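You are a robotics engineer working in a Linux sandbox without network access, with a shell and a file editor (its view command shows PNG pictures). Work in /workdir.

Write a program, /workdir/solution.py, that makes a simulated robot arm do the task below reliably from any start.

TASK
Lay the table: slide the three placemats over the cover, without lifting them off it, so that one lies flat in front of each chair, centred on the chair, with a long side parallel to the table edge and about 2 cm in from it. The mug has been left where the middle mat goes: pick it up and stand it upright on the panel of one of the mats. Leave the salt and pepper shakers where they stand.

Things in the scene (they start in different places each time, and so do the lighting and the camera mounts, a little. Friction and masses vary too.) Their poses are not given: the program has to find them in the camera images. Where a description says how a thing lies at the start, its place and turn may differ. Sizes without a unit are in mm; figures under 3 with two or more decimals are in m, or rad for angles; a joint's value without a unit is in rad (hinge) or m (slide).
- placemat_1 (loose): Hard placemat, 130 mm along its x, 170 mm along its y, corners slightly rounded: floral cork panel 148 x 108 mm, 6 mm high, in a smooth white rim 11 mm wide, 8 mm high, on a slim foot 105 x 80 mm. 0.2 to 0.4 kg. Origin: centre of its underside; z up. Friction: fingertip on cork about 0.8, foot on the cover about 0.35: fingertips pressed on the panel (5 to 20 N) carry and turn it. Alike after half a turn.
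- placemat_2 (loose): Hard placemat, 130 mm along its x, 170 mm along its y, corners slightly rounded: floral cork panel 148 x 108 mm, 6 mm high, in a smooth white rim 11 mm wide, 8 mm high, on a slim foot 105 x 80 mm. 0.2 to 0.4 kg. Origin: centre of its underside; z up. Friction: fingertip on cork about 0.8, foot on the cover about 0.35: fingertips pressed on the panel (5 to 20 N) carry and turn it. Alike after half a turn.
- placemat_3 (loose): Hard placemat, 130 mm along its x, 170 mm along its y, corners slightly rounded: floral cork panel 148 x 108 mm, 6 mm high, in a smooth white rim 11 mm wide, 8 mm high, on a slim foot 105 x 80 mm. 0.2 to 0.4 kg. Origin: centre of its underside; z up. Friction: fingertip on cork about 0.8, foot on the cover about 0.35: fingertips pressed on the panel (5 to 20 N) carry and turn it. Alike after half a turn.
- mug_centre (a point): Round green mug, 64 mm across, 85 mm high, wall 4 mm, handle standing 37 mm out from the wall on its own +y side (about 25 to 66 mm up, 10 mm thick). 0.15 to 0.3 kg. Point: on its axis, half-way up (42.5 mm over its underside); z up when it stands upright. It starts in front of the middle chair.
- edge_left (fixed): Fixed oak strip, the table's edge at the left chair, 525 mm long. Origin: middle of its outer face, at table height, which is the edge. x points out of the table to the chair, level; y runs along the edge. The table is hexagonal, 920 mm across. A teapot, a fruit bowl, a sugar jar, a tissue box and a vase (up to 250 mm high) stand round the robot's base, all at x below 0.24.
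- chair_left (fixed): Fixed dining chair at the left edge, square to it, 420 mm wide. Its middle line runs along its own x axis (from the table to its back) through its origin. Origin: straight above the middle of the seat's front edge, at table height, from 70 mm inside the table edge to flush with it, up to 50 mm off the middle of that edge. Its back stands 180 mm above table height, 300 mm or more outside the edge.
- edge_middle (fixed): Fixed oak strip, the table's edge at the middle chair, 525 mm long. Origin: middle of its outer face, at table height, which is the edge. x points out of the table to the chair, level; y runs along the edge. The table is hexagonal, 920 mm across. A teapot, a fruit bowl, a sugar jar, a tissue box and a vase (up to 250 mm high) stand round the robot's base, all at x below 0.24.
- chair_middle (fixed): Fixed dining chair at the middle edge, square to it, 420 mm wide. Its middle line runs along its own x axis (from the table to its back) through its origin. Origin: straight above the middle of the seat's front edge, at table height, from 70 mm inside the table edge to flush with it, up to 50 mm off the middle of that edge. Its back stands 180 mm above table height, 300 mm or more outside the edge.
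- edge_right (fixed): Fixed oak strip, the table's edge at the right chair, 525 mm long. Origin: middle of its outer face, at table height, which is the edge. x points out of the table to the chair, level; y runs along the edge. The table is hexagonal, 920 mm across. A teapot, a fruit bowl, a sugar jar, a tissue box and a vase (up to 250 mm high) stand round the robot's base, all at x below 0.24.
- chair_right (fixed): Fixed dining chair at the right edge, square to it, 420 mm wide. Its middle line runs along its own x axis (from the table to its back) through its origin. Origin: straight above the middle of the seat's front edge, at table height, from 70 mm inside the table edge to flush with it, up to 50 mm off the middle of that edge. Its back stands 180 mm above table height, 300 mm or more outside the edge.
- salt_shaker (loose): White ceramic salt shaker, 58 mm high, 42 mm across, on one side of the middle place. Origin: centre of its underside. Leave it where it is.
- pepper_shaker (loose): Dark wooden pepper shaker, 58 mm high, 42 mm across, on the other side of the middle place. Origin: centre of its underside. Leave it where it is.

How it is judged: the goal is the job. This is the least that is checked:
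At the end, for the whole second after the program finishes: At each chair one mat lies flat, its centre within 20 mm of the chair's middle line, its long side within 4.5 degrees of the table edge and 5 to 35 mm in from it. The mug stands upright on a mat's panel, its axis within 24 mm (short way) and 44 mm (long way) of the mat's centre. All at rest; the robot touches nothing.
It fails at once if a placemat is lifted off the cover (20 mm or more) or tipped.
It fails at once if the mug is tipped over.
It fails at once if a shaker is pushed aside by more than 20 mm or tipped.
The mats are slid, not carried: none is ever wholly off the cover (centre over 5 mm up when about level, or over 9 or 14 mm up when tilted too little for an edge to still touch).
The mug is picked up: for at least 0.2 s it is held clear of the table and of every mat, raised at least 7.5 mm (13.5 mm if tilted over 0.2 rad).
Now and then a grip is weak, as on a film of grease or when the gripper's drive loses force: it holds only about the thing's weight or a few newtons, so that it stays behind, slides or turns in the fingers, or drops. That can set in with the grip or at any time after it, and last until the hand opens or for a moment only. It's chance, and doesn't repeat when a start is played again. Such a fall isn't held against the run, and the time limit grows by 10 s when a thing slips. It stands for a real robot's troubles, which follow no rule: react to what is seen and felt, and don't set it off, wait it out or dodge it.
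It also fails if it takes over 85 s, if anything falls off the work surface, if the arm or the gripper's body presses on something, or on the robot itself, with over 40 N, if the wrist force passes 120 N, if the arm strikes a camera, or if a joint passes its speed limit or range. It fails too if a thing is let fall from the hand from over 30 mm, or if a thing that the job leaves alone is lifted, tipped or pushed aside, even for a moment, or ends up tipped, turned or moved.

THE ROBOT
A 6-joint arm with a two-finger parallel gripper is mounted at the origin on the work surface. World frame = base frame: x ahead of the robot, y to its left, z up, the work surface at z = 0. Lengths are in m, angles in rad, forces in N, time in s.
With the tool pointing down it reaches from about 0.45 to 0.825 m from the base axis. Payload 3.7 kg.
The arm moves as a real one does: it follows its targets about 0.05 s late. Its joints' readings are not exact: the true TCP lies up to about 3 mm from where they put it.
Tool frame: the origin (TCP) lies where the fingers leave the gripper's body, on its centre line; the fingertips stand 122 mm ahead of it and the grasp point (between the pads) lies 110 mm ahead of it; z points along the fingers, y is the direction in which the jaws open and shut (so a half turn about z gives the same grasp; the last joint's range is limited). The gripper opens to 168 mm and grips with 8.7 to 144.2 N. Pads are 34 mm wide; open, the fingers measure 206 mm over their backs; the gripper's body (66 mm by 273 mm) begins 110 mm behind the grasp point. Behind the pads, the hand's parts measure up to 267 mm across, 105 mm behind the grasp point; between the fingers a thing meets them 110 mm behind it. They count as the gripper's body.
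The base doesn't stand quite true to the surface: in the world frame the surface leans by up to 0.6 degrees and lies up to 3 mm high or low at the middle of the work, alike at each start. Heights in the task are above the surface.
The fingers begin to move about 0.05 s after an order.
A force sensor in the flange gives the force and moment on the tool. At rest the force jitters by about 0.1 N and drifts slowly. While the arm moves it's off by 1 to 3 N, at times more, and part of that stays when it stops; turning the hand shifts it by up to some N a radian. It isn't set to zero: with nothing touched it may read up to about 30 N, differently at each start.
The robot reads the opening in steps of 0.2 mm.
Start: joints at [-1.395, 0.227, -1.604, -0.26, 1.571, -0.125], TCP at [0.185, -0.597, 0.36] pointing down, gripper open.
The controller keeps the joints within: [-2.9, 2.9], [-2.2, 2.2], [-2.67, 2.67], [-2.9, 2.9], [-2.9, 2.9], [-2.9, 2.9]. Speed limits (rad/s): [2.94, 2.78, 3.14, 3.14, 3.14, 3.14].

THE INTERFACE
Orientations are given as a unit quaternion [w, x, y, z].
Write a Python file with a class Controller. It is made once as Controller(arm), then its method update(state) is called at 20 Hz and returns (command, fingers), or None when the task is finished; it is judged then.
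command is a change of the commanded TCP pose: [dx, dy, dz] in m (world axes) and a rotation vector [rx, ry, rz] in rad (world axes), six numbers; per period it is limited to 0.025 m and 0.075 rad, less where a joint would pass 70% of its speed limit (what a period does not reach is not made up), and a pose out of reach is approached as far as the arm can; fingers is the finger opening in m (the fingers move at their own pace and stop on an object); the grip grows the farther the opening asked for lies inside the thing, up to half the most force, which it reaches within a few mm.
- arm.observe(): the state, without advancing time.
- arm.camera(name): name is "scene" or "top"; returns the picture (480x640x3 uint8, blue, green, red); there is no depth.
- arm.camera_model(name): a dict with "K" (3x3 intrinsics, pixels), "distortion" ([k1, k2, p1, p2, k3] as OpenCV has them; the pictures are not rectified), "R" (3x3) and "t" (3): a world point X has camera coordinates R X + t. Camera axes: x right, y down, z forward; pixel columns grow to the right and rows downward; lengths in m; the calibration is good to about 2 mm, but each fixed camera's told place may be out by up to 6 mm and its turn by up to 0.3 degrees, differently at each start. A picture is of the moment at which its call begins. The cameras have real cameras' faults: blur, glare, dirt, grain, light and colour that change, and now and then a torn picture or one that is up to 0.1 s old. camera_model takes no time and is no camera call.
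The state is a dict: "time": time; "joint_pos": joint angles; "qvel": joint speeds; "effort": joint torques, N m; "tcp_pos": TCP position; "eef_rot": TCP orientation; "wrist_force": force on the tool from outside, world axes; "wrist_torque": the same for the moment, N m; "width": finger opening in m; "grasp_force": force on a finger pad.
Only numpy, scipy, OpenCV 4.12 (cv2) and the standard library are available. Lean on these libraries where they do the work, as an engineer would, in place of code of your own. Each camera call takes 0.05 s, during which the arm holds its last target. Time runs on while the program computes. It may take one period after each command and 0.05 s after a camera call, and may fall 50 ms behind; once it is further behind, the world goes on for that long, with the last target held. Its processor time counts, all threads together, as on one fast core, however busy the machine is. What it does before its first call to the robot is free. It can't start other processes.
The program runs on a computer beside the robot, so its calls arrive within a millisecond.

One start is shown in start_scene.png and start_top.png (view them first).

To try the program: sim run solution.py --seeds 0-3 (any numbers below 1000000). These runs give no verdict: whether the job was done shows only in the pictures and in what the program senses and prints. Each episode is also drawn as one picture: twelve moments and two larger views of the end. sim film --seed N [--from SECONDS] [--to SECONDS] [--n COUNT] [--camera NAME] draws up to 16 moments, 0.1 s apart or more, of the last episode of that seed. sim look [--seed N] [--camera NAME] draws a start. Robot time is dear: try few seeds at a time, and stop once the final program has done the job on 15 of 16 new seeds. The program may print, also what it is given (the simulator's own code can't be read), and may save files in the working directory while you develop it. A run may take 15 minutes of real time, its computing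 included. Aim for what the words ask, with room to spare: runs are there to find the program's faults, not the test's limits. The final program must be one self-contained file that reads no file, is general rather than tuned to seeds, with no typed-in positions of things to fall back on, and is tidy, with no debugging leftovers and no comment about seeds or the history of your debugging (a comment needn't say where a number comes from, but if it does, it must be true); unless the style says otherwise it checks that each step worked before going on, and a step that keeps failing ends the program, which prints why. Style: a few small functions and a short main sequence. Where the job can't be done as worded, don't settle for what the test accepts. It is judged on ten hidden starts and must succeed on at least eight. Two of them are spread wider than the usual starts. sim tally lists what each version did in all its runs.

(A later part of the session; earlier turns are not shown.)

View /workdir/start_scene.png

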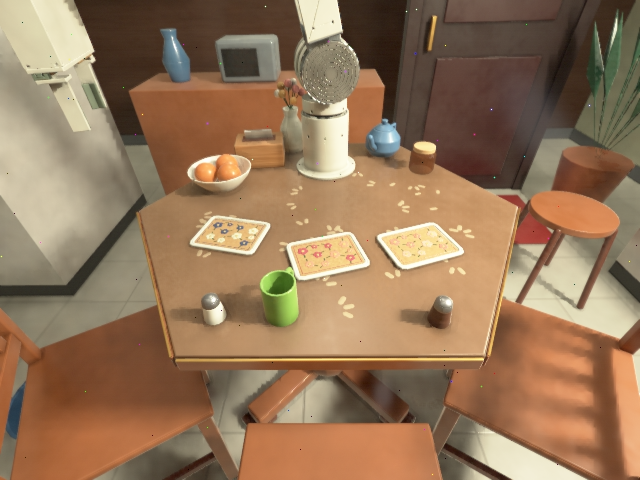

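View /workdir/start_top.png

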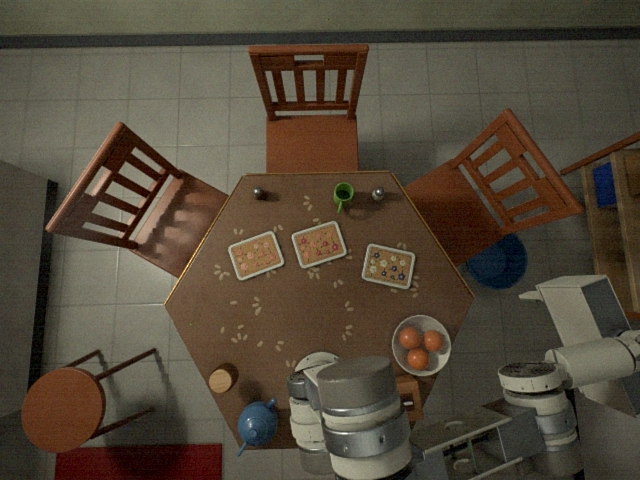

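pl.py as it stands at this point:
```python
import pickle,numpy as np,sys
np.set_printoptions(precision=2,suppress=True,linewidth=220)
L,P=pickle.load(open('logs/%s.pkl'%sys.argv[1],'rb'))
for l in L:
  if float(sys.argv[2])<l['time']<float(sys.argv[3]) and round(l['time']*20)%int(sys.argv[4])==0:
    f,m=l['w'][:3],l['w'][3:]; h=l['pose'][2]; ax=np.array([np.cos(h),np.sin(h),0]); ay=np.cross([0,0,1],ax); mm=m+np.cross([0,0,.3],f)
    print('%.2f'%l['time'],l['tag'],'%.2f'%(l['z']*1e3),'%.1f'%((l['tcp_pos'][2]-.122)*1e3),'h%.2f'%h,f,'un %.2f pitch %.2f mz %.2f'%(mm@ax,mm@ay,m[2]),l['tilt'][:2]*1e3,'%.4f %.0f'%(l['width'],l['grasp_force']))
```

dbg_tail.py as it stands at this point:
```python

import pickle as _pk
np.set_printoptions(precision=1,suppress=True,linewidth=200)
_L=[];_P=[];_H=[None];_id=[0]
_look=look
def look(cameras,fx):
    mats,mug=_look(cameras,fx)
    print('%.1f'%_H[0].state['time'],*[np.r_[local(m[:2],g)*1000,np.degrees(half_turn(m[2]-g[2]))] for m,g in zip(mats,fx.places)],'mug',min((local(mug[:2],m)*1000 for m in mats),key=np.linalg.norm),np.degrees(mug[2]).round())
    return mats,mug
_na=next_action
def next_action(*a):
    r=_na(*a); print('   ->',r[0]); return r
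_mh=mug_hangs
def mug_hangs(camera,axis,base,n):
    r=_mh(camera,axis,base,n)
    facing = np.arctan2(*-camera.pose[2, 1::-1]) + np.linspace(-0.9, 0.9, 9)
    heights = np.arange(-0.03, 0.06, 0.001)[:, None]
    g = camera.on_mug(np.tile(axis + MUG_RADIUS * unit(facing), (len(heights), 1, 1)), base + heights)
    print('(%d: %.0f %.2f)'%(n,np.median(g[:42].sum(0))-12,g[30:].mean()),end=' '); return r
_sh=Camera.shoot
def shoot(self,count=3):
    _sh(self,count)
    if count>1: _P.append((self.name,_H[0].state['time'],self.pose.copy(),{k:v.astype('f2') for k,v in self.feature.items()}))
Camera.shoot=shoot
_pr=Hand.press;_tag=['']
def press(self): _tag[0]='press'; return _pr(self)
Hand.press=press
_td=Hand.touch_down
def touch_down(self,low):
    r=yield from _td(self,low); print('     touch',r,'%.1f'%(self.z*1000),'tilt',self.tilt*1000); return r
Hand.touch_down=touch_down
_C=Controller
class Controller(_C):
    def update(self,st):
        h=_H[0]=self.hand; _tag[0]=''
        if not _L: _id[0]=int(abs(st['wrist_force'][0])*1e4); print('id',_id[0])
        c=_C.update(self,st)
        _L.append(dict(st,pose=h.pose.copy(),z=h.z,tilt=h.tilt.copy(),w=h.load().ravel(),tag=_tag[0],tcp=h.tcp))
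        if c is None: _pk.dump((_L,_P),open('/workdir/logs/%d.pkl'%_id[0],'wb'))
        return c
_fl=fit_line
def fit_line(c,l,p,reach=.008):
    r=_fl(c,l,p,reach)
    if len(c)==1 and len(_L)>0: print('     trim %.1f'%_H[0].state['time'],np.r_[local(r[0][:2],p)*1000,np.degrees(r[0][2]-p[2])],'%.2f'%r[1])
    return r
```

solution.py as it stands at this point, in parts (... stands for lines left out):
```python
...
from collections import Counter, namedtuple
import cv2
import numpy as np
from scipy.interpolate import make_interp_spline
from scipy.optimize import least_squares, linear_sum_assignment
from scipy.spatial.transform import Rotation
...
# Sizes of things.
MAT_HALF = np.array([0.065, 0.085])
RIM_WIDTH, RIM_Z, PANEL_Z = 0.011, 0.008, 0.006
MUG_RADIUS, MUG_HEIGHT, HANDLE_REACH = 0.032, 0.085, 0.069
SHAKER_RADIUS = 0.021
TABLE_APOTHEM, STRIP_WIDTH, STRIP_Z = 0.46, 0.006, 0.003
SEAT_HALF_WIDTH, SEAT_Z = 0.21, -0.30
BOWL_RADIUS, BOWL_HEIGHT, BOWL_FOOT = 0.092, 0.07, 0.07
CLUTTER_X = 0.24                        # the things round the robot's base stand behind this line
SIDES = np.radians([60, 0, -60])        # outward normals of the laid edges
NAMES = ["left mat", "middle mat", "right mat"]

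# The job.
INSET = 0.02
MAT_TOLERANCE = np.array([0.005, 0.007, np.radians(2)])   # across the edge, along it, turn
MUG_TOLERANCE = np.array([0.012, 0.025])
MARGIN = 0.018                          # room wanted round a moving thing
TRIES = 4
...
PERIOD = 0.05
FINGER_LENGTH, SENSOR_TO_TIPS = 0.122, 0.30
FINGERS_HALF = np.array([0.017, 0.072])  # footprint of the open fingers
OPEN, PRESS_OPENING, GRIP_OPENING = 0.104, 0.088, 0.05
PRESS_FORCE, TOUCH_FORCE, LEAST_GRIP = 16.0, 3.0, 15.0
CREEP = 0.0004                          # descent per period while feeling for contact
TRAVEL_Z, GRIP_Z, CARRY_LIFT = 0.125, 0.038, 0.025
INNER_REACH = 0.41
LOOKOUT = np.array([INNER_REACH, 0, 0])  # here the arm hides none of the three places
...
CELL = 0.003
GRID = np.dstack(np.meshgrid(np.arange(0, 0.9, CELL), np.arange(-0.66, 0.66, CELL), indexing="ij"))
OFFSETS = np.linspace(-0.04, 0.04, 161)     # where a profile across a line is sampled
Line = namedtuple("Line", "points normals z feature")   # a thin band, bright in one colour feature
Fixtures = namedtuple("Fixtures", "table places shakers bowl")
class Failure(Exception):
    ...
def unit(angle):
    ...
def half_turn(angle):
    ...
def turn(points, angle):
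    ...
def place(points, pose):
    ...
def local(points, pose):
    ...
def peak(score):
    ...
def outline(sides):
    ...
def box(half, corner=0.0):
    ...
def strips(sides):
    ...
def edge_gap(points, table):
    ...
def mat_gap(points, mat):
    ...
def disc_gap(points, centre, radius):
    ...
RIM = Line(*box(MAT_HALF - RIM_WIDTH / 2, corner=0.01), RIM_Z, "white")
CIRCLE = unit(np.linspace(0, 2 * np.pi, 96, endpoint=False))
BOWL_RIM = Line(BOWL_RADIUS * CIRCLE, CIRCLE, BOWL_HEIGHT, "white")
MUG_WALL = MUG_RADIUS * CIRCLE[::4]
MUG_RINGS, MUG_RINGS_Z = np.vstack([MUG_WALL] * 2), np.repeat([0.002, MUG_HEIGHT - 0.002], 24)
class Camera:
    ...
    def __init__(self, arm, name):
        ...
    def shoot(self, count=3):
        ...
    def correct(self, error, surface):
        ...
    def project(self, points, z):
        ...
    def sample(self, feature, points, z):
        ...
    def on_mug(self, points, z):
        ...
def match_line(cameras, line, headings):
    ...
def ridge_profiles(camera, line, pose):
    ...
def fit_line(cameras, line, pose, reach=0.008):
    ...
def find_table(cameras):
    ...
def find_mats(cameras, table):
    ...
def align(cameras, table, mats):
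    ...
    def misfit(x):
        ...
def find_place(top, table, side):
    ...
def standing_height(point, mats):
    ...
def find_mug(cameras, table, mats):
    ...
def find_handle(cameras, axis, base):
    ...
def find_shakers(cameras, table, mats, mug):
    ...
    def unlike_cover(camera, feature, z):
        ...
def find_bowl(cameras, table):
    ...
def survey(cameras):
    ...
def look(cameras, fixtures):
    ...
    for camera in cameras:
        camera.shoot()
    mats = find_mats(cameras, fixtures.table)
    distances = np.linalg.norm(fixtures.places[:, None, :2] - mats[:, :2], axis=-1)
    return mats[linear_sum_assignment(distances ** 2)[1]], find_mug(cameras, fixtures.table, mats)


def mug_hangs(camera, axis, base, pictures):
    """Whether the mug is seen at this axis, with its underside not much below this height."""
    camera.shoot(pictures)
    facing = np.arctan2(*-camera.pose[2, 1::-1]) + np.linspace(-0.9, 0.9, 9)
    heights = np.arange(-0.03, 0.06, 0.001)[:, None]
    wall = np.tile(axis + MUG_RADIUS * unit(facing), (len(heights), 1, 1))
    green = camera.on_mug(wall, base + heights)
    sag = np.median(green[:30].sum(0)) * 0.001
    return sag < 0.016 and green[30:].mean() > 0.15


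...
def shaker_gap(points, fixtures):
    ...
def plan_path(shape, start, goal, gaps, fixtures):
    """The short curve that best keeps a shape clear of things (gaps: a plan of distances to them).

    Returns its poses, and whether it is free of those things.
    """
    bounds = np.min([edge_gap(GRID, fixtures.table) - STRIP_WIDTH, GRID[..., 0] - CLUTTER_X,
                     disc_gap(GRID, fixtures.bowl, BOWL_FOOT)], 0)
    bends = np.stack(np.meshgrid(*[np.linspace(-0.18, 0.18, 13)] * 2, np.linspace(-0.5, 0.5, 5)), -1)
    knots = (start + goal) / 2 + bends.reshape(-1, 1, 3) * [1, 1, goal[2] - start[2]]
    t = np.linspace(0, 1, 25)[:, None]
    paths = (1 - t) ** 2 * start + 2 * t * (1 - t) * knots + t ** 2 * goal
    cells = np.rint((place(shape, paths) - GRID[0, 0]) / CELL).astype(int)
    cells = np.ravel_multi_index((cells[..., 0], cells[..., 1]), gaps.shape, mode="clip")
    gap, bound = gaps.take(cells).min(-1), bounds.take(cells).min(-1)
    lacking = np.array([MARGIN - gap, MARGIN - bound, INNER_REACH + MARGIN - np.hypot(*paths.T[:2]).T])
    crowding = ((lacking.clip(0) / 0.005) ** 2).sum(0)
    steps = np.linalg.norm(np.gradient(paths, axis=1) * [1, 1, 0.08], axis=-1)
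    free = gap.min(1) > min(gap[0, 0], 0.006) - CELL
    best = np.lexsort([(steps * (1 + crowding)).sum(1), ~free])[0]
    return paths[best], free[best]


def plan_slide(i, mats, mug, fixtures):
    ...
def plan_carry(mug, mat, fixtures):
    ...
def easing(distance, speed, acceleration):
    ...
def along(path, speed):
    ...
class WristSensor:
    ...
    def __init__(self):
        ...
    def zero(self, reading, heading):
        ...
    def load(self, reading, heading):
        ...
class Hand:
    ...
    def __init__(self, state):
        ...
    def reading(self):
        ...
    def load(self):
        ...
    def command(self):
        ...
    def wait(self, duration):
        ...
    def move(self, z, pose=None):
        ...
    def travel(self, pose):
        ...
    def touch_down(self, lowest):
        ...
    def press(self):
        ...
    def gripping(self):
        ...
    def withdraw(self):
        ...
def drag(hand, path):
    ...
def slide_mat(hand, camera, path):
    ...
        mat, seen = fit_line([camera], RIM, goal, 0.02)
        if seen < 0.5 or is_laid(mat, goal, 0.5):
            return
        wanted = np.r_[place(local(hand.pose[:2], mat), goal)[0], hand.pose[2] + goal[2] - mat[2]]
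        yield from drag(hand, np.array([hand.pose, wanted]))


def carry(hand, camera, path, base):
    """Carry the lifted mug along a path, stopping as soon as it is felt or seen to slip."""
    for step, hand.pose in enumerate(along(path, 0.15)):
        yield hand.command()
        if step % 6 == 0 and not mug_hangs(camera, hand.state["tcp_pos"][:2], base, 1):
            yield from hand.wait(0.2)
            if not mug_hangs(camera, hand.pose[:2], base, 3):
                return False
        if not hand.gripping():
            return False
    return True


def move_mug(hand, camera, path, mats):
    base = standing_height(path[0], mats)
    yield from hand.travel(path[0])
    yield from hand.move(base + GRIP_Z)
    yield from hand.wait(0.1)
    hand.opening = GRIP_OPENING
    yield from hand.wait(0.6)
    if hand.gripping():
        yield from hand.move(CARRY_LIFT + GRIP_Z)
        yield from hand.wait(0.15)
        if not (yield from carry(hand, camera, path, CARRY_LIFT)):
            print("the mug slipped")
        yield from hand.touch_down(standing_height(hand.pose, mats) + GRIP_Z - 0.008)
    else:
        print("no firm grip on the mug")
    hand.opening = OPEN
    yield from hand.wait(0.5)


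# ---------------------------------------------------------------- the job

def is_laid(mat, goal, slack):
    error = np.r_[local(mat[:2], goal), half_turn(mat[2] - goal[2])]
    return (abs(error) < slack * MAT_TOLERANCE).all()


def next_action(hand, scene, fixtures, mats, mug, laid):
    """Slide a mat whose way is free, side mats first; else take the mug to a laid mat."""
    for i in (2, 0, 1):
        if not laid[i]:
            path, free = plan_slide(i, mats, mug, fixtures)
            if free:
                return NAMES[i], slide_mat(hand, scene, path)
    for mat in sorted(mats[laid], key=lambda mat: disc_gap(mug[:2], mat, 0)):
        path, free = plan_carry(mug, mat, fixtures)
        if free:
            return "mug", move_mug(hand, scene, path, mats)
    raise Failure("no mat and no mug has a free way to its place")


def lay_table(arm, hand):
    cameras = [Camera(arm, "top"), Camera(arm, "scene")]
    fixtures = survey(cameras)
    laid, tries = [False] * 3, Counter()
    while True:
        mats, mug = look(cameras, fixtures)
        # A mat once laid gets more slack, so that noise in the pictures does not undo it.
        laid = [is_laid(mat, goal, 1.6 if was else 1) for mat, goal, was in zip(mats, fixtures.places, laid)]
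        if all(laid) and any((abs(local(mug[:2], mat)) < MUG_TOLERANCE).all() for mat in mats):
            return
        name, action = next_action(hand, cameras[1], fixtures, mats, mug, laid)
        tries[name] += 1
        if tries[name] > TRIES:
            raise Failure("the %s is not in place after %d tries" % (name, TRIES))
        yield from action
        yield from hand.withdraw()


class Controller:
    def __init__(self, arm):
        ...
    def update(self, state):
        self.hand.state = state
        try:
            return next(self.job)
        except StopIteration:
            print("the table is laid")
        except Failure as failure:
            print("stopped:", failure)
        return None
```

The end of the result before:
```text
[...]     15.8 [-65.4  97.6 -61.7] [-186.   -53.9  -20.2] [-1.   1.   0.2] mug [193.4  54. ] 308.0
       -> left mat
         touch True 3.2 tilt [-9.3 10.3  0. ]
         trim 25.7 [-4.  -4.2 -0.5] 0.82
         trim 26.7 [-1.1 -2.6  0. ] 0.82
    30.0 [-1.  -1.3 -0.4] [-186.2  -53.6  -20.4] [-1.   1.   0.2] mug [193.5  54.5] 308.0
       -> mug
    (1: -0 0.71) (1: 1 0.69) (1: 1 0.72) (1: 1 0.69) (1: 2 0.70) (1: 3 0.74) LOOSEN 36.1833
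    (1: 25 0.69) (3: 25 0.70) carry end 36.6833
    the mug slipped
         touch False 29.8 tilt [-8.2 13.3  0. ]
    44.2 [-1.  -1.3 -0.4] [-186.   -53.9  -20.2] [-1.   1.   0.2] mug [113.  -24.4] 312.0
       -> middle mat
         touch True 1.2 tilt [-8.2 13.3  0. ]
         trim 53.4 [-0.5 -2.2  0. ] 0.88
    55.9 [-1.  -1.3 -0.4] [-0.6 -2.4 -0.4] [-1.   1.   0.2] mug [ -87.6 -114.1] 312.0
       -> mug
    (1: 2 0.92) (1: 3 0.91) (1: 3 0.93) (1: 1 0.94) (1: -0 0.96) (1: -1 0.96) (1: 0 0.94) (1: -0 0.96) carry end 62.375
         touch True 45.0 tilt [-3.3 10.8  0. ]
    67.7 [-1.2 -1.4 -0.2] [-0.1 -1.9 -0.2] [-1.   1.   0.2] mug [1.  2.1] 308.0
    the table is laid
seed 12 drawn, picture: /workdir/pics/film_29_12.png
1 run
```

```bash
cd /workdir; python3 pl.py 79341 30.9 32.8 2 | awk '{print $1,$2,$(NF-1),$NF}' | tr '\n' ';'; echo; python3 pl.py 79341 37.3 39.2 2 | awk '{print $1,$2,$(NF-1),$NF}'| tr '\n' ';'; sim film --seed 9 --from 30.5 --to 47 --n 16
```

```text
30.93 68.06 0.1039 0;30.98 59.75 0.1039 0;31.02 52.39 0.1039 0;31.07 46.31 0.1039 0;31.12 41.76 0.1039 0;31.18 38.95 0.1039 0;31.23 38.00 0.1039 0;31.27 38.00 0.1039 0;31.32 38.00 0.1039 0;31.38 38.00 0.1039 0;31.43 38.00 0.1039 0;31.48 38.00 0.1006 0;31.52 38.00 0.0943 0;31.57 38.00 0.0872 0;31.62 38.00 0.0795 0;31.68 38.00 0.0717 0;31.73 38.00 0.0641 24;31.77 38.00 0.0633 72;31.82 38.00 0.0633 72;31.88 38.00 0.0633 72;31.93 38.00 0.0621 41;31.98 38.00 0.0622 11;32.02 38.00 0.0622 9;32.08 38.00 0.0657 0;32.12 38.00 0.0719 0;32.17 38.00 0.0792 0;32.23 38.00 0.0868 0;32.27 38.00 0.0946 0;32.33 38.00 0.1006 0;32.38 38.00 0.1028 0;32.42 38.00 0.1036 0;32.48 38.95 0.1039 0;32.52 41.76 0.1039 0;32.58 46.31 0.1039 0;32.62 52.39 0.1039 0;32.67 59.75 0.1039 0;32.73 68.06 0.1039 0;32.77 76.95 0.1039 0;
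37.38 86.05 0.1039 0;37.48 68.06 0.1039 0;37.58 52.39 0.1039 0;37.68 41.76 0.1039 0;37.78 38.00 0.1039 0;37.88 38.00 0.1039 0;37.98 38.00 0.1039 0;38.08 38.00 0.0943 0;38.18 38.00 0.0795 0;38.28 38.00 0.0641 38;38.38 38.00 0.0635 72;38.48 38.00 0.0635 72;38.58 41.66 0.0635 72;38.68 50.50 0.0635 72;38.78 59.34 0.0635 72;38.88 63.00 0.0635 72;38.98 63.00 0.0635 72;39.08 63.00 0.0635 72;picture: /workdir/pics/part_0_9.png
```

View /workdir/pics/part_0_9.png

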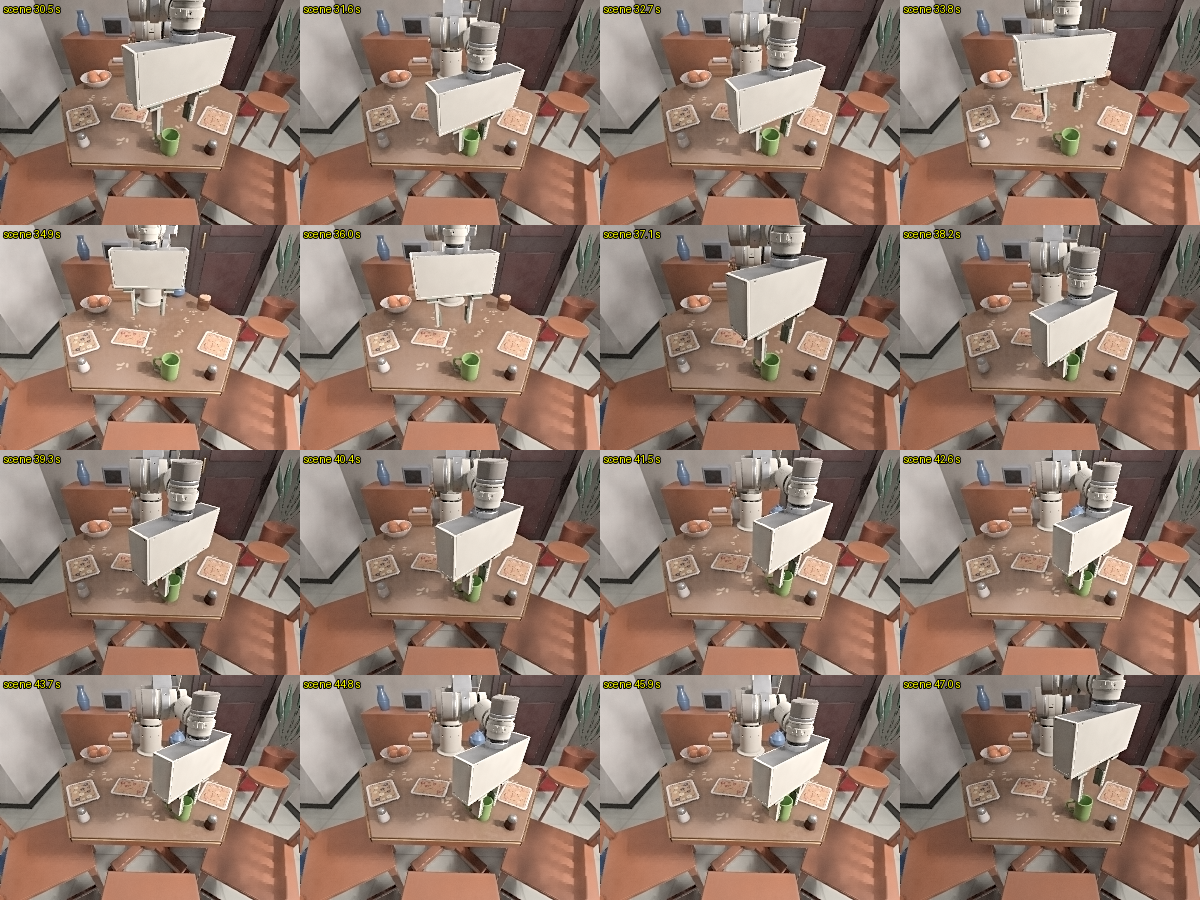

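```bash
cd /workdir; cat > g.py <<'E'
import pickle,glob,numpy as np,itertools,sys
for f in sorted(glob.glob('logs/*.pkl')):
  L,P=pickle.load(open(f,'rb'))
  S=[(round(l['width']*5e3)/5,int(round(l['grasp_force']/4)*4),l['time'],l['pose'][2]) for l in L if l['width']<.0652]
  print(f,' '.join('%.1f:%.1f/%dx%d'%(g[0][2],k[0],k[1],len(g)) for k,g in ((k,list(g)) for k,g in itertools.groupby(S,lambda s:s[:2]))), 'h',sorted({round(np.degrees(s[3])) for s in S}))
E
python3 g.py
```

```text
logs/177481.pkl 51.9:64.0/16x1 52.0:63.2/72x101 h [-26]
logs/23085.pkl 31.3:63.8/4x1 31.3:62.8/72x130 h [-54]
logs/2782.pkl 34.6:63.8/52x1 34.6:63.6/72x135 h [-42]
logs/35462.pkl 39.6:64.0/16x1 39.7:63.2/72x132 h [-6]
logs/42402.pkl 33.1:64.2/56x1 33.2:63.8/72x123 57.3:64.0/28x1 57.4:63.4/72x158 h [58, 62]
logs/5853.pkl 30.6:63.8/32x1 30.6:63.2/72x147 h [-38]
logs/60786.pkl 33.5:64.0/0x1 33.5:62.0/72x49 36.3:64.0/0x1 36.3:65.0/0x1 59.1:64.0/0x1 59.1:62.6/72x110 h [-52, -22]
logs/71564.pkl 37.3:64.0/0x1 37.4:62.0/72x117 h [0]
logs/78470.pkl 34.4:64.0/60x1 34.5:63.6/72x139 h [-6]
logs/79341.pkl 31.7:64.0/24x1 31.8:63.4/72x3 31.9:62.0/40x1 32.0:62.2/12x1 32.0:62.2/8x1 38.3:64.0/40x1 38.3:63.6/72x34 40.2:65.0/4x1 52.0:64.0/36x1 52.1:63.6/72x29 53.7:62.0/72x86 h [30, 42, 54]
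logs/80105.pkl 31.7:64.2/48x1 31.7:63.8/72x1 31.8:63.6/72x138 h [58]
```

```bash
cd /workdir; python3 - <<'E'
s=open('solution.py').read()
def rep(a,b):
    global s
    assert s.count(a)==1,a
    s=s.replace(a,b)
def cut(a,b,new):
    global s
    i=s.index(a); j=s.index(b,i); s=s[:i]+new+s[j:]
cut('def mug_hangs','# ------','''def mug_sag(camera, axis, base, pictures):
    """How far below a height the mug at an axis is seen to end; infinite if it is not there."""
    camera.shoot(pictures)
    facing = np.arctan2(*-camera.pose[2, 1::-1]) + np.linspace(-0.9, 0.9, 9)
    heights = np.arange(-0.04, 0.06, 0.001)
    wall = np.tile(axis + MUG_RADIUS * unit(facing), (len(heights), 1, 1))
    green = camera.on_mug(wall, base + heights[:, None])
    if green[heights > 0].mean() < 0.15:
        return np.inf
    return 0.001 * np.median(green[heights < 0.012].sum(0)) - 0.012


''')
cut('def carry','def move_mug','''def carry(hand, camera, path, base):
    """Lift the mug and take it along a path; returns False as soon as it is felt or seen to slip."""
    most_sag = mug_sag(camera, hand.pose[:2], base, 3) + 0.014
    yield from hand.move(CARRY_LIFT + GRIP_Z)
    yield from hand.wait(0.1)
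    lifted = CARRY_LIFT
    for step, hand.pose in enumerate(along(path, 0.15)):
        if not hand.gripping():
            return False
        yield hand.command()
        if step % 5 == 0 and mug_sag(camera, hand.state["tcp_pos"][:2], lifted, 1) > most_sag:
            yield from hand.wait(0.2)
            if mug_sag(camera, hand.pose[:2], lifted, 3) > most_sag:
                return False
    return True


'''.replace("    lifted = CARRY_LIFT\n","").replace("lifted,","CARRY_LIFT,"))
rep('''        yield from hand.move(CARRY_LIFT + GRIP_Z)
        yield from hand.wait(0.15)
        if not (yield from carry(hand, camera, path, CARRY_LIFT)):''','''        if not (yield from carry(hand, camera, path, base)):''')
rep("yield from hand.wait(0.6)","yield from hand.wait(0.5)")
cut('def next_action','def lay_table','''def is_seated(mug, mats):
    return any((abs(local(mug[:2], mat)) < MUG_TOLERANCE).all() for mat in mats)


def next_action(hand, scene, fixtures, mats, mug, laid):
    """Slide a mat whose way is free, side mats first; else take the mug to a laid mat."""
    for i in (2, 0, 1):
        if not laid[i]:
            path, free = plan_slide(i, mats, mug, fixtures)
            if free:
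                return NAMES[i], slide_mat(hand, scene, path)
    if not is_seated(mug, mats[laid]):
        for mat in sorted(mats[laid], key=lambda mat: disc_gap(mug[:2], mat, 0)):
            path, free = plan_carry(mug, mat, fixtures)
            if free:
                return "mug", move_mug(hand, scene, path, mats)
    raise Failure("nothing left to move has a free way to its place")


''')
rep("if all(laid) and any((abs(local(mug[:2], mat)) < MUG_TOLERANCE).all() for mat in mats):","if all(laid) and is_seated(mug, mats):")
open('solution.py','w').write(s)
t=open('dbg_tail.py').read()
i=t.index('_mh=mug_hangs'); j=t.index('_sh=Camera')
t=t[:i]+'''_mh=mug_sag
def mug_sag(camera,axis,base,n):
    r=_mh(camera,axis,base,n); print(('[%.0f]' if n>1 else '%.0f')%(r*1e3),end=' '); return r
'''+t[j:]
open('dbg_tail.py','w').write(t)
E
cat > mc.py <<'E'
import sys,solution as S
from solution import *
np.set_printoptions(precision=3,suppress=True,linewidth=200)
rng=np.random.default_rng(int(sys.argv[1])); U=rng.uniform; T=np.array([.27,0,0]); O=box(MAT_HALF)[0]
S.slide_mat=lambda h,c,p:p; S.move_mug=lambda h,c,p,m:p
bad=0;worst=[]
for n in range(50):
    while 1:
        places=np.array([[*place(np.array([[.375,U(-.05,.05)]]),T+[0,0,s])[0],s] for s in SIDES])
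        sh=[np.array([U(.6,.69),s*U(.17,.26)]) for s in(1,-1)]; mug=np.array([U(.56,.69),U(-.15,.15),U(0,6.28)])
        mats=np.array([[U(.27,.48),U(.13,.4),U(-.7,.7)],[U(.42,.6),U(-.16,.16),U(-.7,.7)],[U(.3,.48),-U(.13,.4),U(-.7,.7)]])
        P=[place(O,m) for m in mats]; hd=mug[:2]+.055*unit(mug[2])
        if min(np.hypot(*mats.T[:2]))<.41 or min(edge_gap(p,T).min() for p in P)<.008: continue
        if min(mat_gap(P[i],mats[j]).min() for i in range(3) for j in range(3) if i!=j)<.006: continue
        if min(min(mat_gap(mug[:2],m)-.037,mat_gap(hd,m)-.015) for m in mats)<0: continue
        if min(min(mat_gap(s,m) for m in [*mats,*places]) for s in sh)<.033 or min(min(disc_gap(s,mug,.085),disc_gap(s,hd,.045),edge_gap(s,T)-.03) for s in sh)<0: continue
        break
    fx=Fixtures(T,places,sh,np.array([.17,-.33])); laid=[False]*3; seq=[]; m0=mats.copy(); g0=mug.copy()
    try:
      while not(all(laid) and is_seated(mug,mats)):
        name,p=next_action(None,None,fx,mats,mug,laid); seq.append(name)
        if name=='mug':
            mug[:2]=p[-1,:2]; worst.append(shaker_gap(place(box(FINGERS_HALF)[0],p),fx).min())
        else: i=NAMES.index(name); mats[i]=p[-1]; laid[i]=True; worst.append(shaker_gap(place(O,p),fx).min())
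    except Failure as e: bad+=1; print('dead',seq,m0.ravel(),g0,np.ravel(sh))
print(bad,np.sort(worst)[:5])
E
for i in 1 2 3 4; do OMP_NUM_THREADS=1 python3 mc.py $i & done; wait
```

```text
0 [0.012 0.014 0.014 0.014 0.014]
0 [0.008 0.013 0.014 0.014 0.014]
0 [0.005 0.013 0.014 0.014 0.014]
0 [0.011 0.012 0.014 0.014 0.014]
```

```bash
cd /workdir; python3 - <<'E'
s=open('solution.py').read()
def rep(a,b):
    global s
    assert s.count(a)==1,a
    s=s.replace(a,b)
rep('''def is_laid(mat, goal, slack):
    error = np.r_[local(mat[:2], goal), half_turn(mat[2] - goal[2])]
    return (abs(error) < slack * MAT_TOLERANCE).all()
''','''def mat_error(mat, goal):
    return np.r_[local(mat[:2], goal), half_turn(mat[2] - goal[2])]


def is_laid(mat, goal, slack):
    return (abs(mat_error(mat, goal)) < slack * MAT_TOLERANCE).all()
''')
rep('''is_seated(mug, mats):
            return
''','''is_seated(mug, mats):
            return report(mats, mug, fixtures)
''')
rep('''def lay_table''','''def report(mats, mug, fixtures):
    print("the table is laid")
    for name, mat, goal in zip(NAMES, mats, fixtures.places):
        outward, aside, turned = mat_error(mat, goal) * [1000, 1000, 180 / np.pi]
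        print("%s: %.0f mm in from the edge, %.0f mm off the chair's middle, turned %.1f deg"
              % (name, 1000 * INSET - outward, abs(aside), abs(turned)))
    print("mug: %.0f mm from its mat's centre" % (1000 * disc_gap(mats[:, :2], mug, 0).min()))


def lay_table''')
rep('''            return next(self.job)
        except StopIteration:
            print("the table is laid")
        except Failure as failure:
            print("stopped:", failure)
        return None
''','''            return next(self.job, None)
        except Failure as failure:
            print("stopped:", failure)
            return None
''')
rep('''        yield from hand.touch_down(standing_height(hand.pose, mats) + GRIP_Z - 0.008)
''','''        if not (yield from hand.touch_down(standing_height(hand.pose, mats) + GRIP_Z - 0.008)):
            print("did not feel the mug touch down")
''')
rep('''def move_mug(hand, camera, path, mats):
''','''def move_mug(hand, camera, path, mats):
    """Pick the mug up and stand it at the end of a path, or at once where it is if it slips."""
''')
rep("BOWL_FOOT = 0.092, 0.07, 0.07","BOWL_KEEP_OFF = 0.092, 0.07, 0.07"); rep("BOWL_FOOT)","BOWL_KEEP_OFF)")
rep('''BOWL_RADIUS, BOWL_HEIGHT, BOWL_KEEP_OFF = 0.092, 0.07, 0.07
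''','''BOWL_RADIUS, BOWL_HEIGHT = 0.092, 0.07
BOWL_KEEP_OFF = 0.07                    # from its axis; a mat fits under the bowl's rim
''')
open('solution.py','w').write(s)
E
sed -n '1,62p;330,620p' solution.py; awk 'length>110' solution.py; wc -l solution.py
```

```text
"""Lay the table: slide a placemat in front of each chair and stand the mug on one of them.

Things are found by matching their outlines in both cameras. A mat is dragged with both
fingertips pressed on its panel. After every action the arm draws back and looks again, and the
next action is chosen from what it sees, so a step that went wrong is done again.
Poses are (x, y, heading), in m and rad; a mat's heading is the direction of its short sides.
"""
from collections import Counter, namedtuple

import cv2
import numpy as np
from scipy.interpolate import make_interp_spline
from scipy.optimize import least_squares, linear_sum_assignment
from scipy.spatial.transform import Rotation

cv2.setNumThreads(1)

# Sizes of things.
MAT_HALF = np.array([0.065, 0.085])
RIM_WIDTH, RIM_Z, PANEL_Z = 0.011, 0.008, 0.006
MUG_RADIUS, MUG_HEIGHT, HANDLE_REACH = 0.032, 0.085, 0.069
SHAKER_RADIUS = 0.021
TABLE_APOTHEM, STRIP_WIDTH, STRIP_Z = 0.46, 0.006, 0.003
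SEAT_HALF_WIDTH, SEAT_Z = 0.21, -0.30
BOWL_RADIUS, BOWL_HEIGHT = 0.092, 0.07
BOWL_KEEP_OFF = 0.07                    # from its axis; a mat fits under the bowl's rim
CLUTTER_X = 0.24                        # the things round the robot's base stand behind this line
SIDES = np.radians([60, 0, -60])        # outward normals of the laid edges
NAMES = ["left mat", "middle mat", "right mat"]

# The job.
INSET = 0.02
MAT_TOLERANCE = np.array([0.005, 0.007, np.radians(2)])   # across the edge, along it, turn
MUG_TOLERANCE = np.array([0.012, 0.025])
MARGIN = 0.018                          # room wanted round a moving thing
TRIES = 4

# The hand. Heights are those of the fingertips.
PERIOD = 0.05
FINGER_LENGTH, SENSOR_TO_TIPS = 0.122, 0.30
FINGERS_HALF = np.array([0.017, 0.072])  # footprint of the open fingers
OPEN, PRESS_OPENING, GRIP_OPENING = 0.104, 0.088, 0.05
PRESS_FORCE, TOUCH_FORCE, LEAST_GRIP = 16.0, 3.0, 15.0
CREEP = 0.0004                          # descent per period while feeling for contact
TRAVEL_Z, GRIP_Z, CARRY_LIFT = 0.125, 0.038, 0.025
INNER_REACH = 0.41
LOOKOUT = np.array([INNER_REACH, 0, 0])  # here the arm hides none of the three places

# Plan view of the space in front of the robot.
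CELL = 0.003
GRID = np.dstack(np.meshgrid(np.arange(0, 0.9, CELL), np.arange(-0.66, 0.66, CELL), indexing="ij"))
OFFSETS = np.linspace(-0.04, 0.04, 161)     # where a profile across a line is sampled

Line = namedtuple("Line", "points normals z feature")   # a thin band, bright in one colour feature
Fixtures = namedtuple("Fixtures", "table places shakers bowl")


class Failure(Exception):
    """The job cannot go on; the message says why."""


# ---------------------------------------------------------------- geometry
    return [GRID[peak(score * (sign * aside > MAT_HALF[1]))] for sign in (1, -1)]


def find_bowl(cameras, table):
    """The fruit bowl is wide enough to stand out into the way of a mat."""
    score, _ = match_line(cameras, BOWL_RIM, np.zeros(1))
    return GRID[peak(score * (GRID[..., 0] < CLUTTER_X + BOWL_RADIUS) * (edge_gap(GRID, table) > 0))]


def survey(cameras):
    """Find everything that is to stay where it is."""
    for camera in cameras:
        camera.shoot(5)
    table = find_table(cameras)
    mats = find_mats(cameras, table)
    table = align(cameras, table, mats)
    shakers = find_shakers(cameras, table, mats, find_mug(cameras, table, mats))
    places = np.array([find_place(cameras[0], table, side) for side in SIDES])
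    return Fixtures(table, places, shakers, find_bowl(cameras, table))


def look(cameras, fixtures):
    """The mats, in the order of their places, and the mug."""
    for camera in cameras:
        camera.shoot()
    mats = find_mats(cameras, fixtures.table)
    distances = np.linalg.norm(fixtures.places[:, None, :2] - mats[:, :2], axis=-1)
    return mats[linear_sum_assignment(distances ** 2)[1]], find_mug(cameras, fixtures.table, mats)


def mug_sag(camera, axis, base, pictures):
    """How far below a height the mug at an axis is seen to end; infinite if it is not there."""
    camera.shoot(pictures)
    facing = np.arctan2(*-camera.pose[2, 1::-1]) + np.linspace(-0.9, 0.9, 9)
    heights = np.arange(-0.04, 0.06, 0.001)
    wall = np.tile(axis + MUG_RADIUS * unit(facing), (len(heights), 1, 1))
    green = camera.on_mug(wall, base + heights[:, None])
    if green[heights > 0].mean() < 0.15:
        return np.inf
    return 0.001 * np.median(green[heights < 0.012].sum(0)) - 0.012


# ---------------------------------------------------------------- planning

def shaker_gap(points, fixtures):
    return np.min([disc_gap(points, shaker, SHAKER_RADIUS) for shaker in fixtures.shakers], 0)


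def plan_path(shape, start, goal, gaps, fixtures):
    """The short curve that best keeps a shape clear of things (gaps: a plan of distances to them).

    Returns its poses, and whether it is free of those things.
    """
    bounds = np.min([edge_gap(GRID, fixtures.table) - STRIP_WIDTH, GRID[..., 0] - CLUTTER_X,
                     disc_gap(GRID, fixtures.bowl, BOWL_KEEP_OFF)], 0)
    bends = np.stack(np.meshgrid(*[np.linspace(-0.18, 0.18, 13)] * 2, np.linspace(-0.5, 0.5, 5)), -1)
    knots = (start + goal) / 2 + bends.reshape(-1, 1, 3) * [1, 1, goal[2] - start[2]]
    t = np.linspace(0, 1, 25)[:, None]
    paths = (1 - t) ** 2 * start + 2 * t * (1 - t) * knots + t ** 2 * goal
    cells = np.rint((place(shape, paths) - GRID[0, 0]) / CELL).astype(int)
    cells = np.ravel_multi_index((cells[..., 0], cells[..., 1]), gaps.shape, mode="clip")
    gap, bound = gaps.take(cells).min(-1), bounds.take(cells).min(-1)
    lacking = np.array([MARGIN - gap, MARGIN - bound, INNER_REACH + MARGIN - np.hypot(*paths.T[:2]).T])
    crowding = ((lacking.clip(0) / 0.005) ** 2).sum(0)
    steps = np.linalg.norm(np.gradient(paths, axis=1) * [1, 1, 0.08], axis=-1)
    free = gap.min(1) > min(gap[0, 0], 0.006) - CELL
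    best = np.lexsort([(steps * (1 + crowding)).sum(1), ~free])[0]
    return paths[best], free[best]


def plan_slide(i, mats, mug, fixtures):
    handle = mug[:2] + 0.045 * unit(mug[2])
    gaps = [shaker_gap(GRID, fixtures), disc_gap(GRID, mug, MUG_RADIUS), disc_gap(GRID, handle, 0.016)]
    gaps += [mat_gap(GRID, mat) for mat in np.delete(mats, i, 0)]
    goal = fixtures.places[i]
    start = np.r_[mats[i, :2], goal[2] + half_turn(mats[i, 2] - goal[2])]
    path, free = plan_path(box(MAT_HALF, 0.005)[0][::2], start, goal, np.min(gaps, 0), fixtures)
    return path, free and mat_gap(mug[:2], mats[i]) > MUG_RADIUS - 0.008


def plan_carry(mug, mat, fixtures):
    """The hand's path from the mug to the middle of a mat, with the jaws clear of the handle."""
    fingers = box(FINGERS_HALF)[0][::3]
    grasps = np.array([[*mug[:2], half_turn(mug[2] + skew)] for skew in np.linspace(-0.45, 0.45, 7)])
    room = shaker_gap(place(fingers, grasps), fixtures).min(1).clip(None, 2 * MARGIN)
    grasp = grasps[np.argmax(room - 0.002 * abs(grasps[:, 2]))]
    shape = np.vstack([fingers, MUG_WALL[::2], HANDLE_REACH * unit(mug[2] - grasp[2])])
    return plan_path(shape, grasp, np.r_[mat[:2], grasp[2]], shaker_gap(GRID, fixtures), fixtures)


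# ---------------------------------------------------------------- moving

def easing(distance, speed, acceleration):
    """Shares of a distance to be covered after each period, starting and ending smoothly."""
    duration = max(1.6 * distance / speed, np.sqrt(2 * np.pi * distance / acceleration), PERIOD)
    t = np.linspace(0, 1, int(duration / PERIOD) + 2)[1:]
    return (1 - np.cos(np.pi * t)) / 2


def along(path, speed):
    """The poses to take in successive periods to follow a path."""
    length = np.linalg.norm(np.diff(path, axis=0) * [1, 1, 0.18], axis=1).sum()
    return make_interp_spline(np.linspace(0, 1, len(path)), path, k=1)(easing(length, speed, 0.2))


class WristSensor:
    """Force and moment since the last zeroing. Part of the sensor's offset turns with the hand;
    that part is learnt from the zeroings at different headings."""

    def __init__(self):
        self.headings, self.readings = [], []
        self.turning = np.zeros(2)      # horizontal force and moment, as complex numbers

    def zero(self, reading, heading):
        self.headings.append(np.exp(1j * heading))
        self.readings.append(reading)
        spread = self.headings - np.mean(self.headings)
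        horizontal = np.array(self.readings)[..., :2] @ [1, 1j]
        self.turning = spread.conj() @ horizontal / (np.sum(abs(spread) ** 2) + 0.05)

    def load(self, reading, heading):
        shift = self.turning * (np.exp(1j * heading) - self.headings[-1])
        return reading - self.readings[-1] - np.c_[shift.real, shift.imag, [0, 0]]


class Hand:
    """The commanded pose of the fingertips. The moves are generators of one command per period."""

    def __init__(self, state):
        self.state, self.opening = state, OPEN
        self.tilt, self.sensor = np.zeros(3), WristSensor()
        self.tcp, self.rotation = state["tcp_pos"], Rotation.from_quat(np.roll(state["eef_rot"], -1))
        self.pose = np.r_[self.tcp[:2], np.arctan2(*self.rotation.as_matrix()[1::-1, 0])]
        self.z = self.tcp[2] - FINGER_LENGTH
        self.sensor.zero(self.reading(), self.pose[2])

    def reading(self):
        return np.array([self.state["wrist_force"], self.state["wrist_torque"]])

    def load(self):
        return self.sensor.load(self.reading(), self.pose[2])

    def command(self):
        rotation = Rotation.from_rotvec(self.tilt) * Rotation.from_euler("ZX", [self.pose[2], np.pi])
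        tcp = np.r_[self.pose[:2], self.z] - rotation.apply([0, 0, FINGER_LENGTH])
        change = np.r_[tcp - self.tcp, (rotation * self.rotation.inv()).as_rotvec()]
        self.tcp, self.rotation = tcp, rotation
        return change, self.opening

    def wait(self, duration):
        for _ in range(round(duration / PERIOD)):
            yield self.command()

    def move(self, z, pose=None):
        """Go to a height and pose, swinging round the base."""
        start, goal = (np.array([np.hypot(x, y), np.arctan2(y, x), heading, height])
                       for x, y, heading, height in ([*self.pose, self.z],
                                                     [*(self.pose if pose is None else pose), z]))
        distance = np.linalg.norm((goal - start) * [1, max(start[0], goal[0]), 0.3, 1])
        for share in easing(distance, 0.4, 1.0):
            radius, azimuth, heading, self.z = start + share * (goal - start)
            self.pose = np.r_[radius * unit(azimuth), heading]
            yield self.command()

    def travel(self, pose):
        yield from self.move(TRAVEL_Z, pose)
        yield from self.wait(0.2)
        if np.linalg.norm(self.state["tcp_pos"] - self.tcp) > 0.01:
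            raise Failure("the arm cannot reach %s" % pose.round(3))

    def touch_down(self, lowest):
        """Creep down until something is felt; returns whether it was."""
        yield from self.wait(0.2)
        readings = []
        while self.z > lowest:
            self.z -= CREEP
            yield self.command()
            readings.append(self.reading())
            if len(readings) == 5:
                self.sensor.zero(np.mean(readings, 0), self.pose[2])
            if len(readings) > 5 and self.load()[0, 2] > TOUCH_FORCE:
                self.z += CREEP
                return True
        return False

    def press(self):
        """Adjust height and roll to share the pressing force evenly; returns how far off it is,
        where 1 means that one finger is about to lose hold."""
        force, moment = self.load()
        axis = np.r_[unit(self.pose[2]), 0]
        uneven = (moment + np.cross([0, 0, SENSOR_TO_TIPS], force)) @ axis
        self.z += np.clip(1e-5 * (force[2] - PRESS_FORCE), -0.0002, 0.0003)
        self.tilt = self.tilt + np.clip(0.0015 * uneven, -0.0012, 0.0012) * axis
        return abs(1 - force[2] / PRESS_FORCE) + abs(uneven) / (PRESS_FORCE * PRESS_OPENING / 2)

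    def gripping(self):
        return abs(self.state["width"] - 2 * MUG_RADIUS) < 0.006 and self.state["grasp_force"] > LEAST_GRIP

    def withdraw(self):
        yield from self.move(TRAVEL_Z)
        self.opening = OPEN
        yield from self.travel(LOOKOUT)


def drag(hand, path):
    """Follow a path while pressing, slowing down whenever the press is weak or uneven."""
    poses = along(path, 0.15)
    schedule = make_interp_spline(np.arange(len(poses)), poses, k=1)
    progress, pace = 0.0, 0.0
    while progress < len(poses) + 2:
        pace += 0.3 * (np.interp(hand.press(), [0.5, 1], [1, 0.3]) - pace)
        progress += pace
        hand.pose = schedule(min(progress, len(poses) - 1))
        yield hand.command()


def slide_mat(hand, camera, path):
    """Press on the mat's middle, or as near to it as the arm reaches, and take it along a path."""
    goal, radius = path[-1], np.hypot(*path[0, :2])
    spot = local(path[:1, :2] * max(1, INNER_REACH / radius), path[0])
    path = np.c_[place(spot, path)[:, 0], path[:, 2]]
    hand.opening = PRESS_OPENING
    yield from hand.travel(path[0])
    yield from hand.move(PANEL_Z + 0.008)
    if not (yield from hand.touch_down(PANEL_Z - 0.012)):
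        print("felt no mat under the fingers")
        return
    for step in range(30):
        if hand.press() < 0.4 and step > 3:
            break
        yield hand.command()
    yield from drag(hand, path)
    for _ in range(3):      # make up for any slip before letting go
        camera.shoot()
        mat, seen = fit_line([camera], RIM, goal, 0.02)
        if seen < 0.5 or is_laid(mat, goal, 0.5):
            return
        wanted = np.r_[place(local(hand.pose[:2], mat), goal)[0], hand.pose[2] + goal[2] - mat[2]]
        yield from drag(hand, np.array([hand.pose, wanted]))


def carry(hand, camera, path, base):
    """Lift the mug and take it along a path; returns False as soon as it is felt or seen to slip."""
    most_sag = mug_sag(camera, hand.pose[:2], base, 3) + 0.014
    yield from hand.move(CARRY_LIFT + GRIP_Z)
    yield from hand.wait(0.1)
    for step, hand.pose in enumerate(along(path, 0.15)):
        if not hand.gripping():
            return False
        yield hand.command()
        if step % 5 == 0 and mug_sag(camera, hand.state["tcp_pos"][:2], CARRY_LIFT, 1) > most_sag:
            yield from hand.wait(0.2)
            if mug_sag(camera, hand.pose[:2], CARRY_LIFT, 3) > most_sag:
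                return False
    return True


def move_mug(hand, camera, path, mats):
    """Pick the mug up and stand it at the end of a path, or at once where it is if it slips."""
    base = standing_height(path[0], mats)
    yield from hand.travel(path[0])
    yield from hand.move(base + GRIP_Z)
    yield from hand.wait(0.1)
    hand.opening = GRIP_OPENING
    yield from hand.wait(0.5)
    if hand.gripping():
        if not (yield from carry(hand, camera, path, base)):
            print("the mug slipped")
        if not (yield from hand.touch_down(standing_height(hand.pose, mats) + GRIP_Z - 0.008)):
            print("did not feel the mug touch down")
    else:
        print("no firm grip on the mug")
    hand.opening = OPEN
    yield from hand.wait(0.5)


# ---------------------------------------------------------------- the job

def mat_error(mat, goal):
    return np.r_[local(mat[:2], goal), half_turn(mat[2] - goal[2])]


def is_laid(mat, goal, slack):
    return (abs(mat_error(mat, goal)) < slack * MAT_TOLERANCE).all()


def is_seated(mug, mats):
    return any((abs(local(mug[:2], mat)) < MUG_TOLERANCE).all() for mat in mats)


def next_action(hand, scene, fixtures, mats, mug, laid):
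673 solution.py
```

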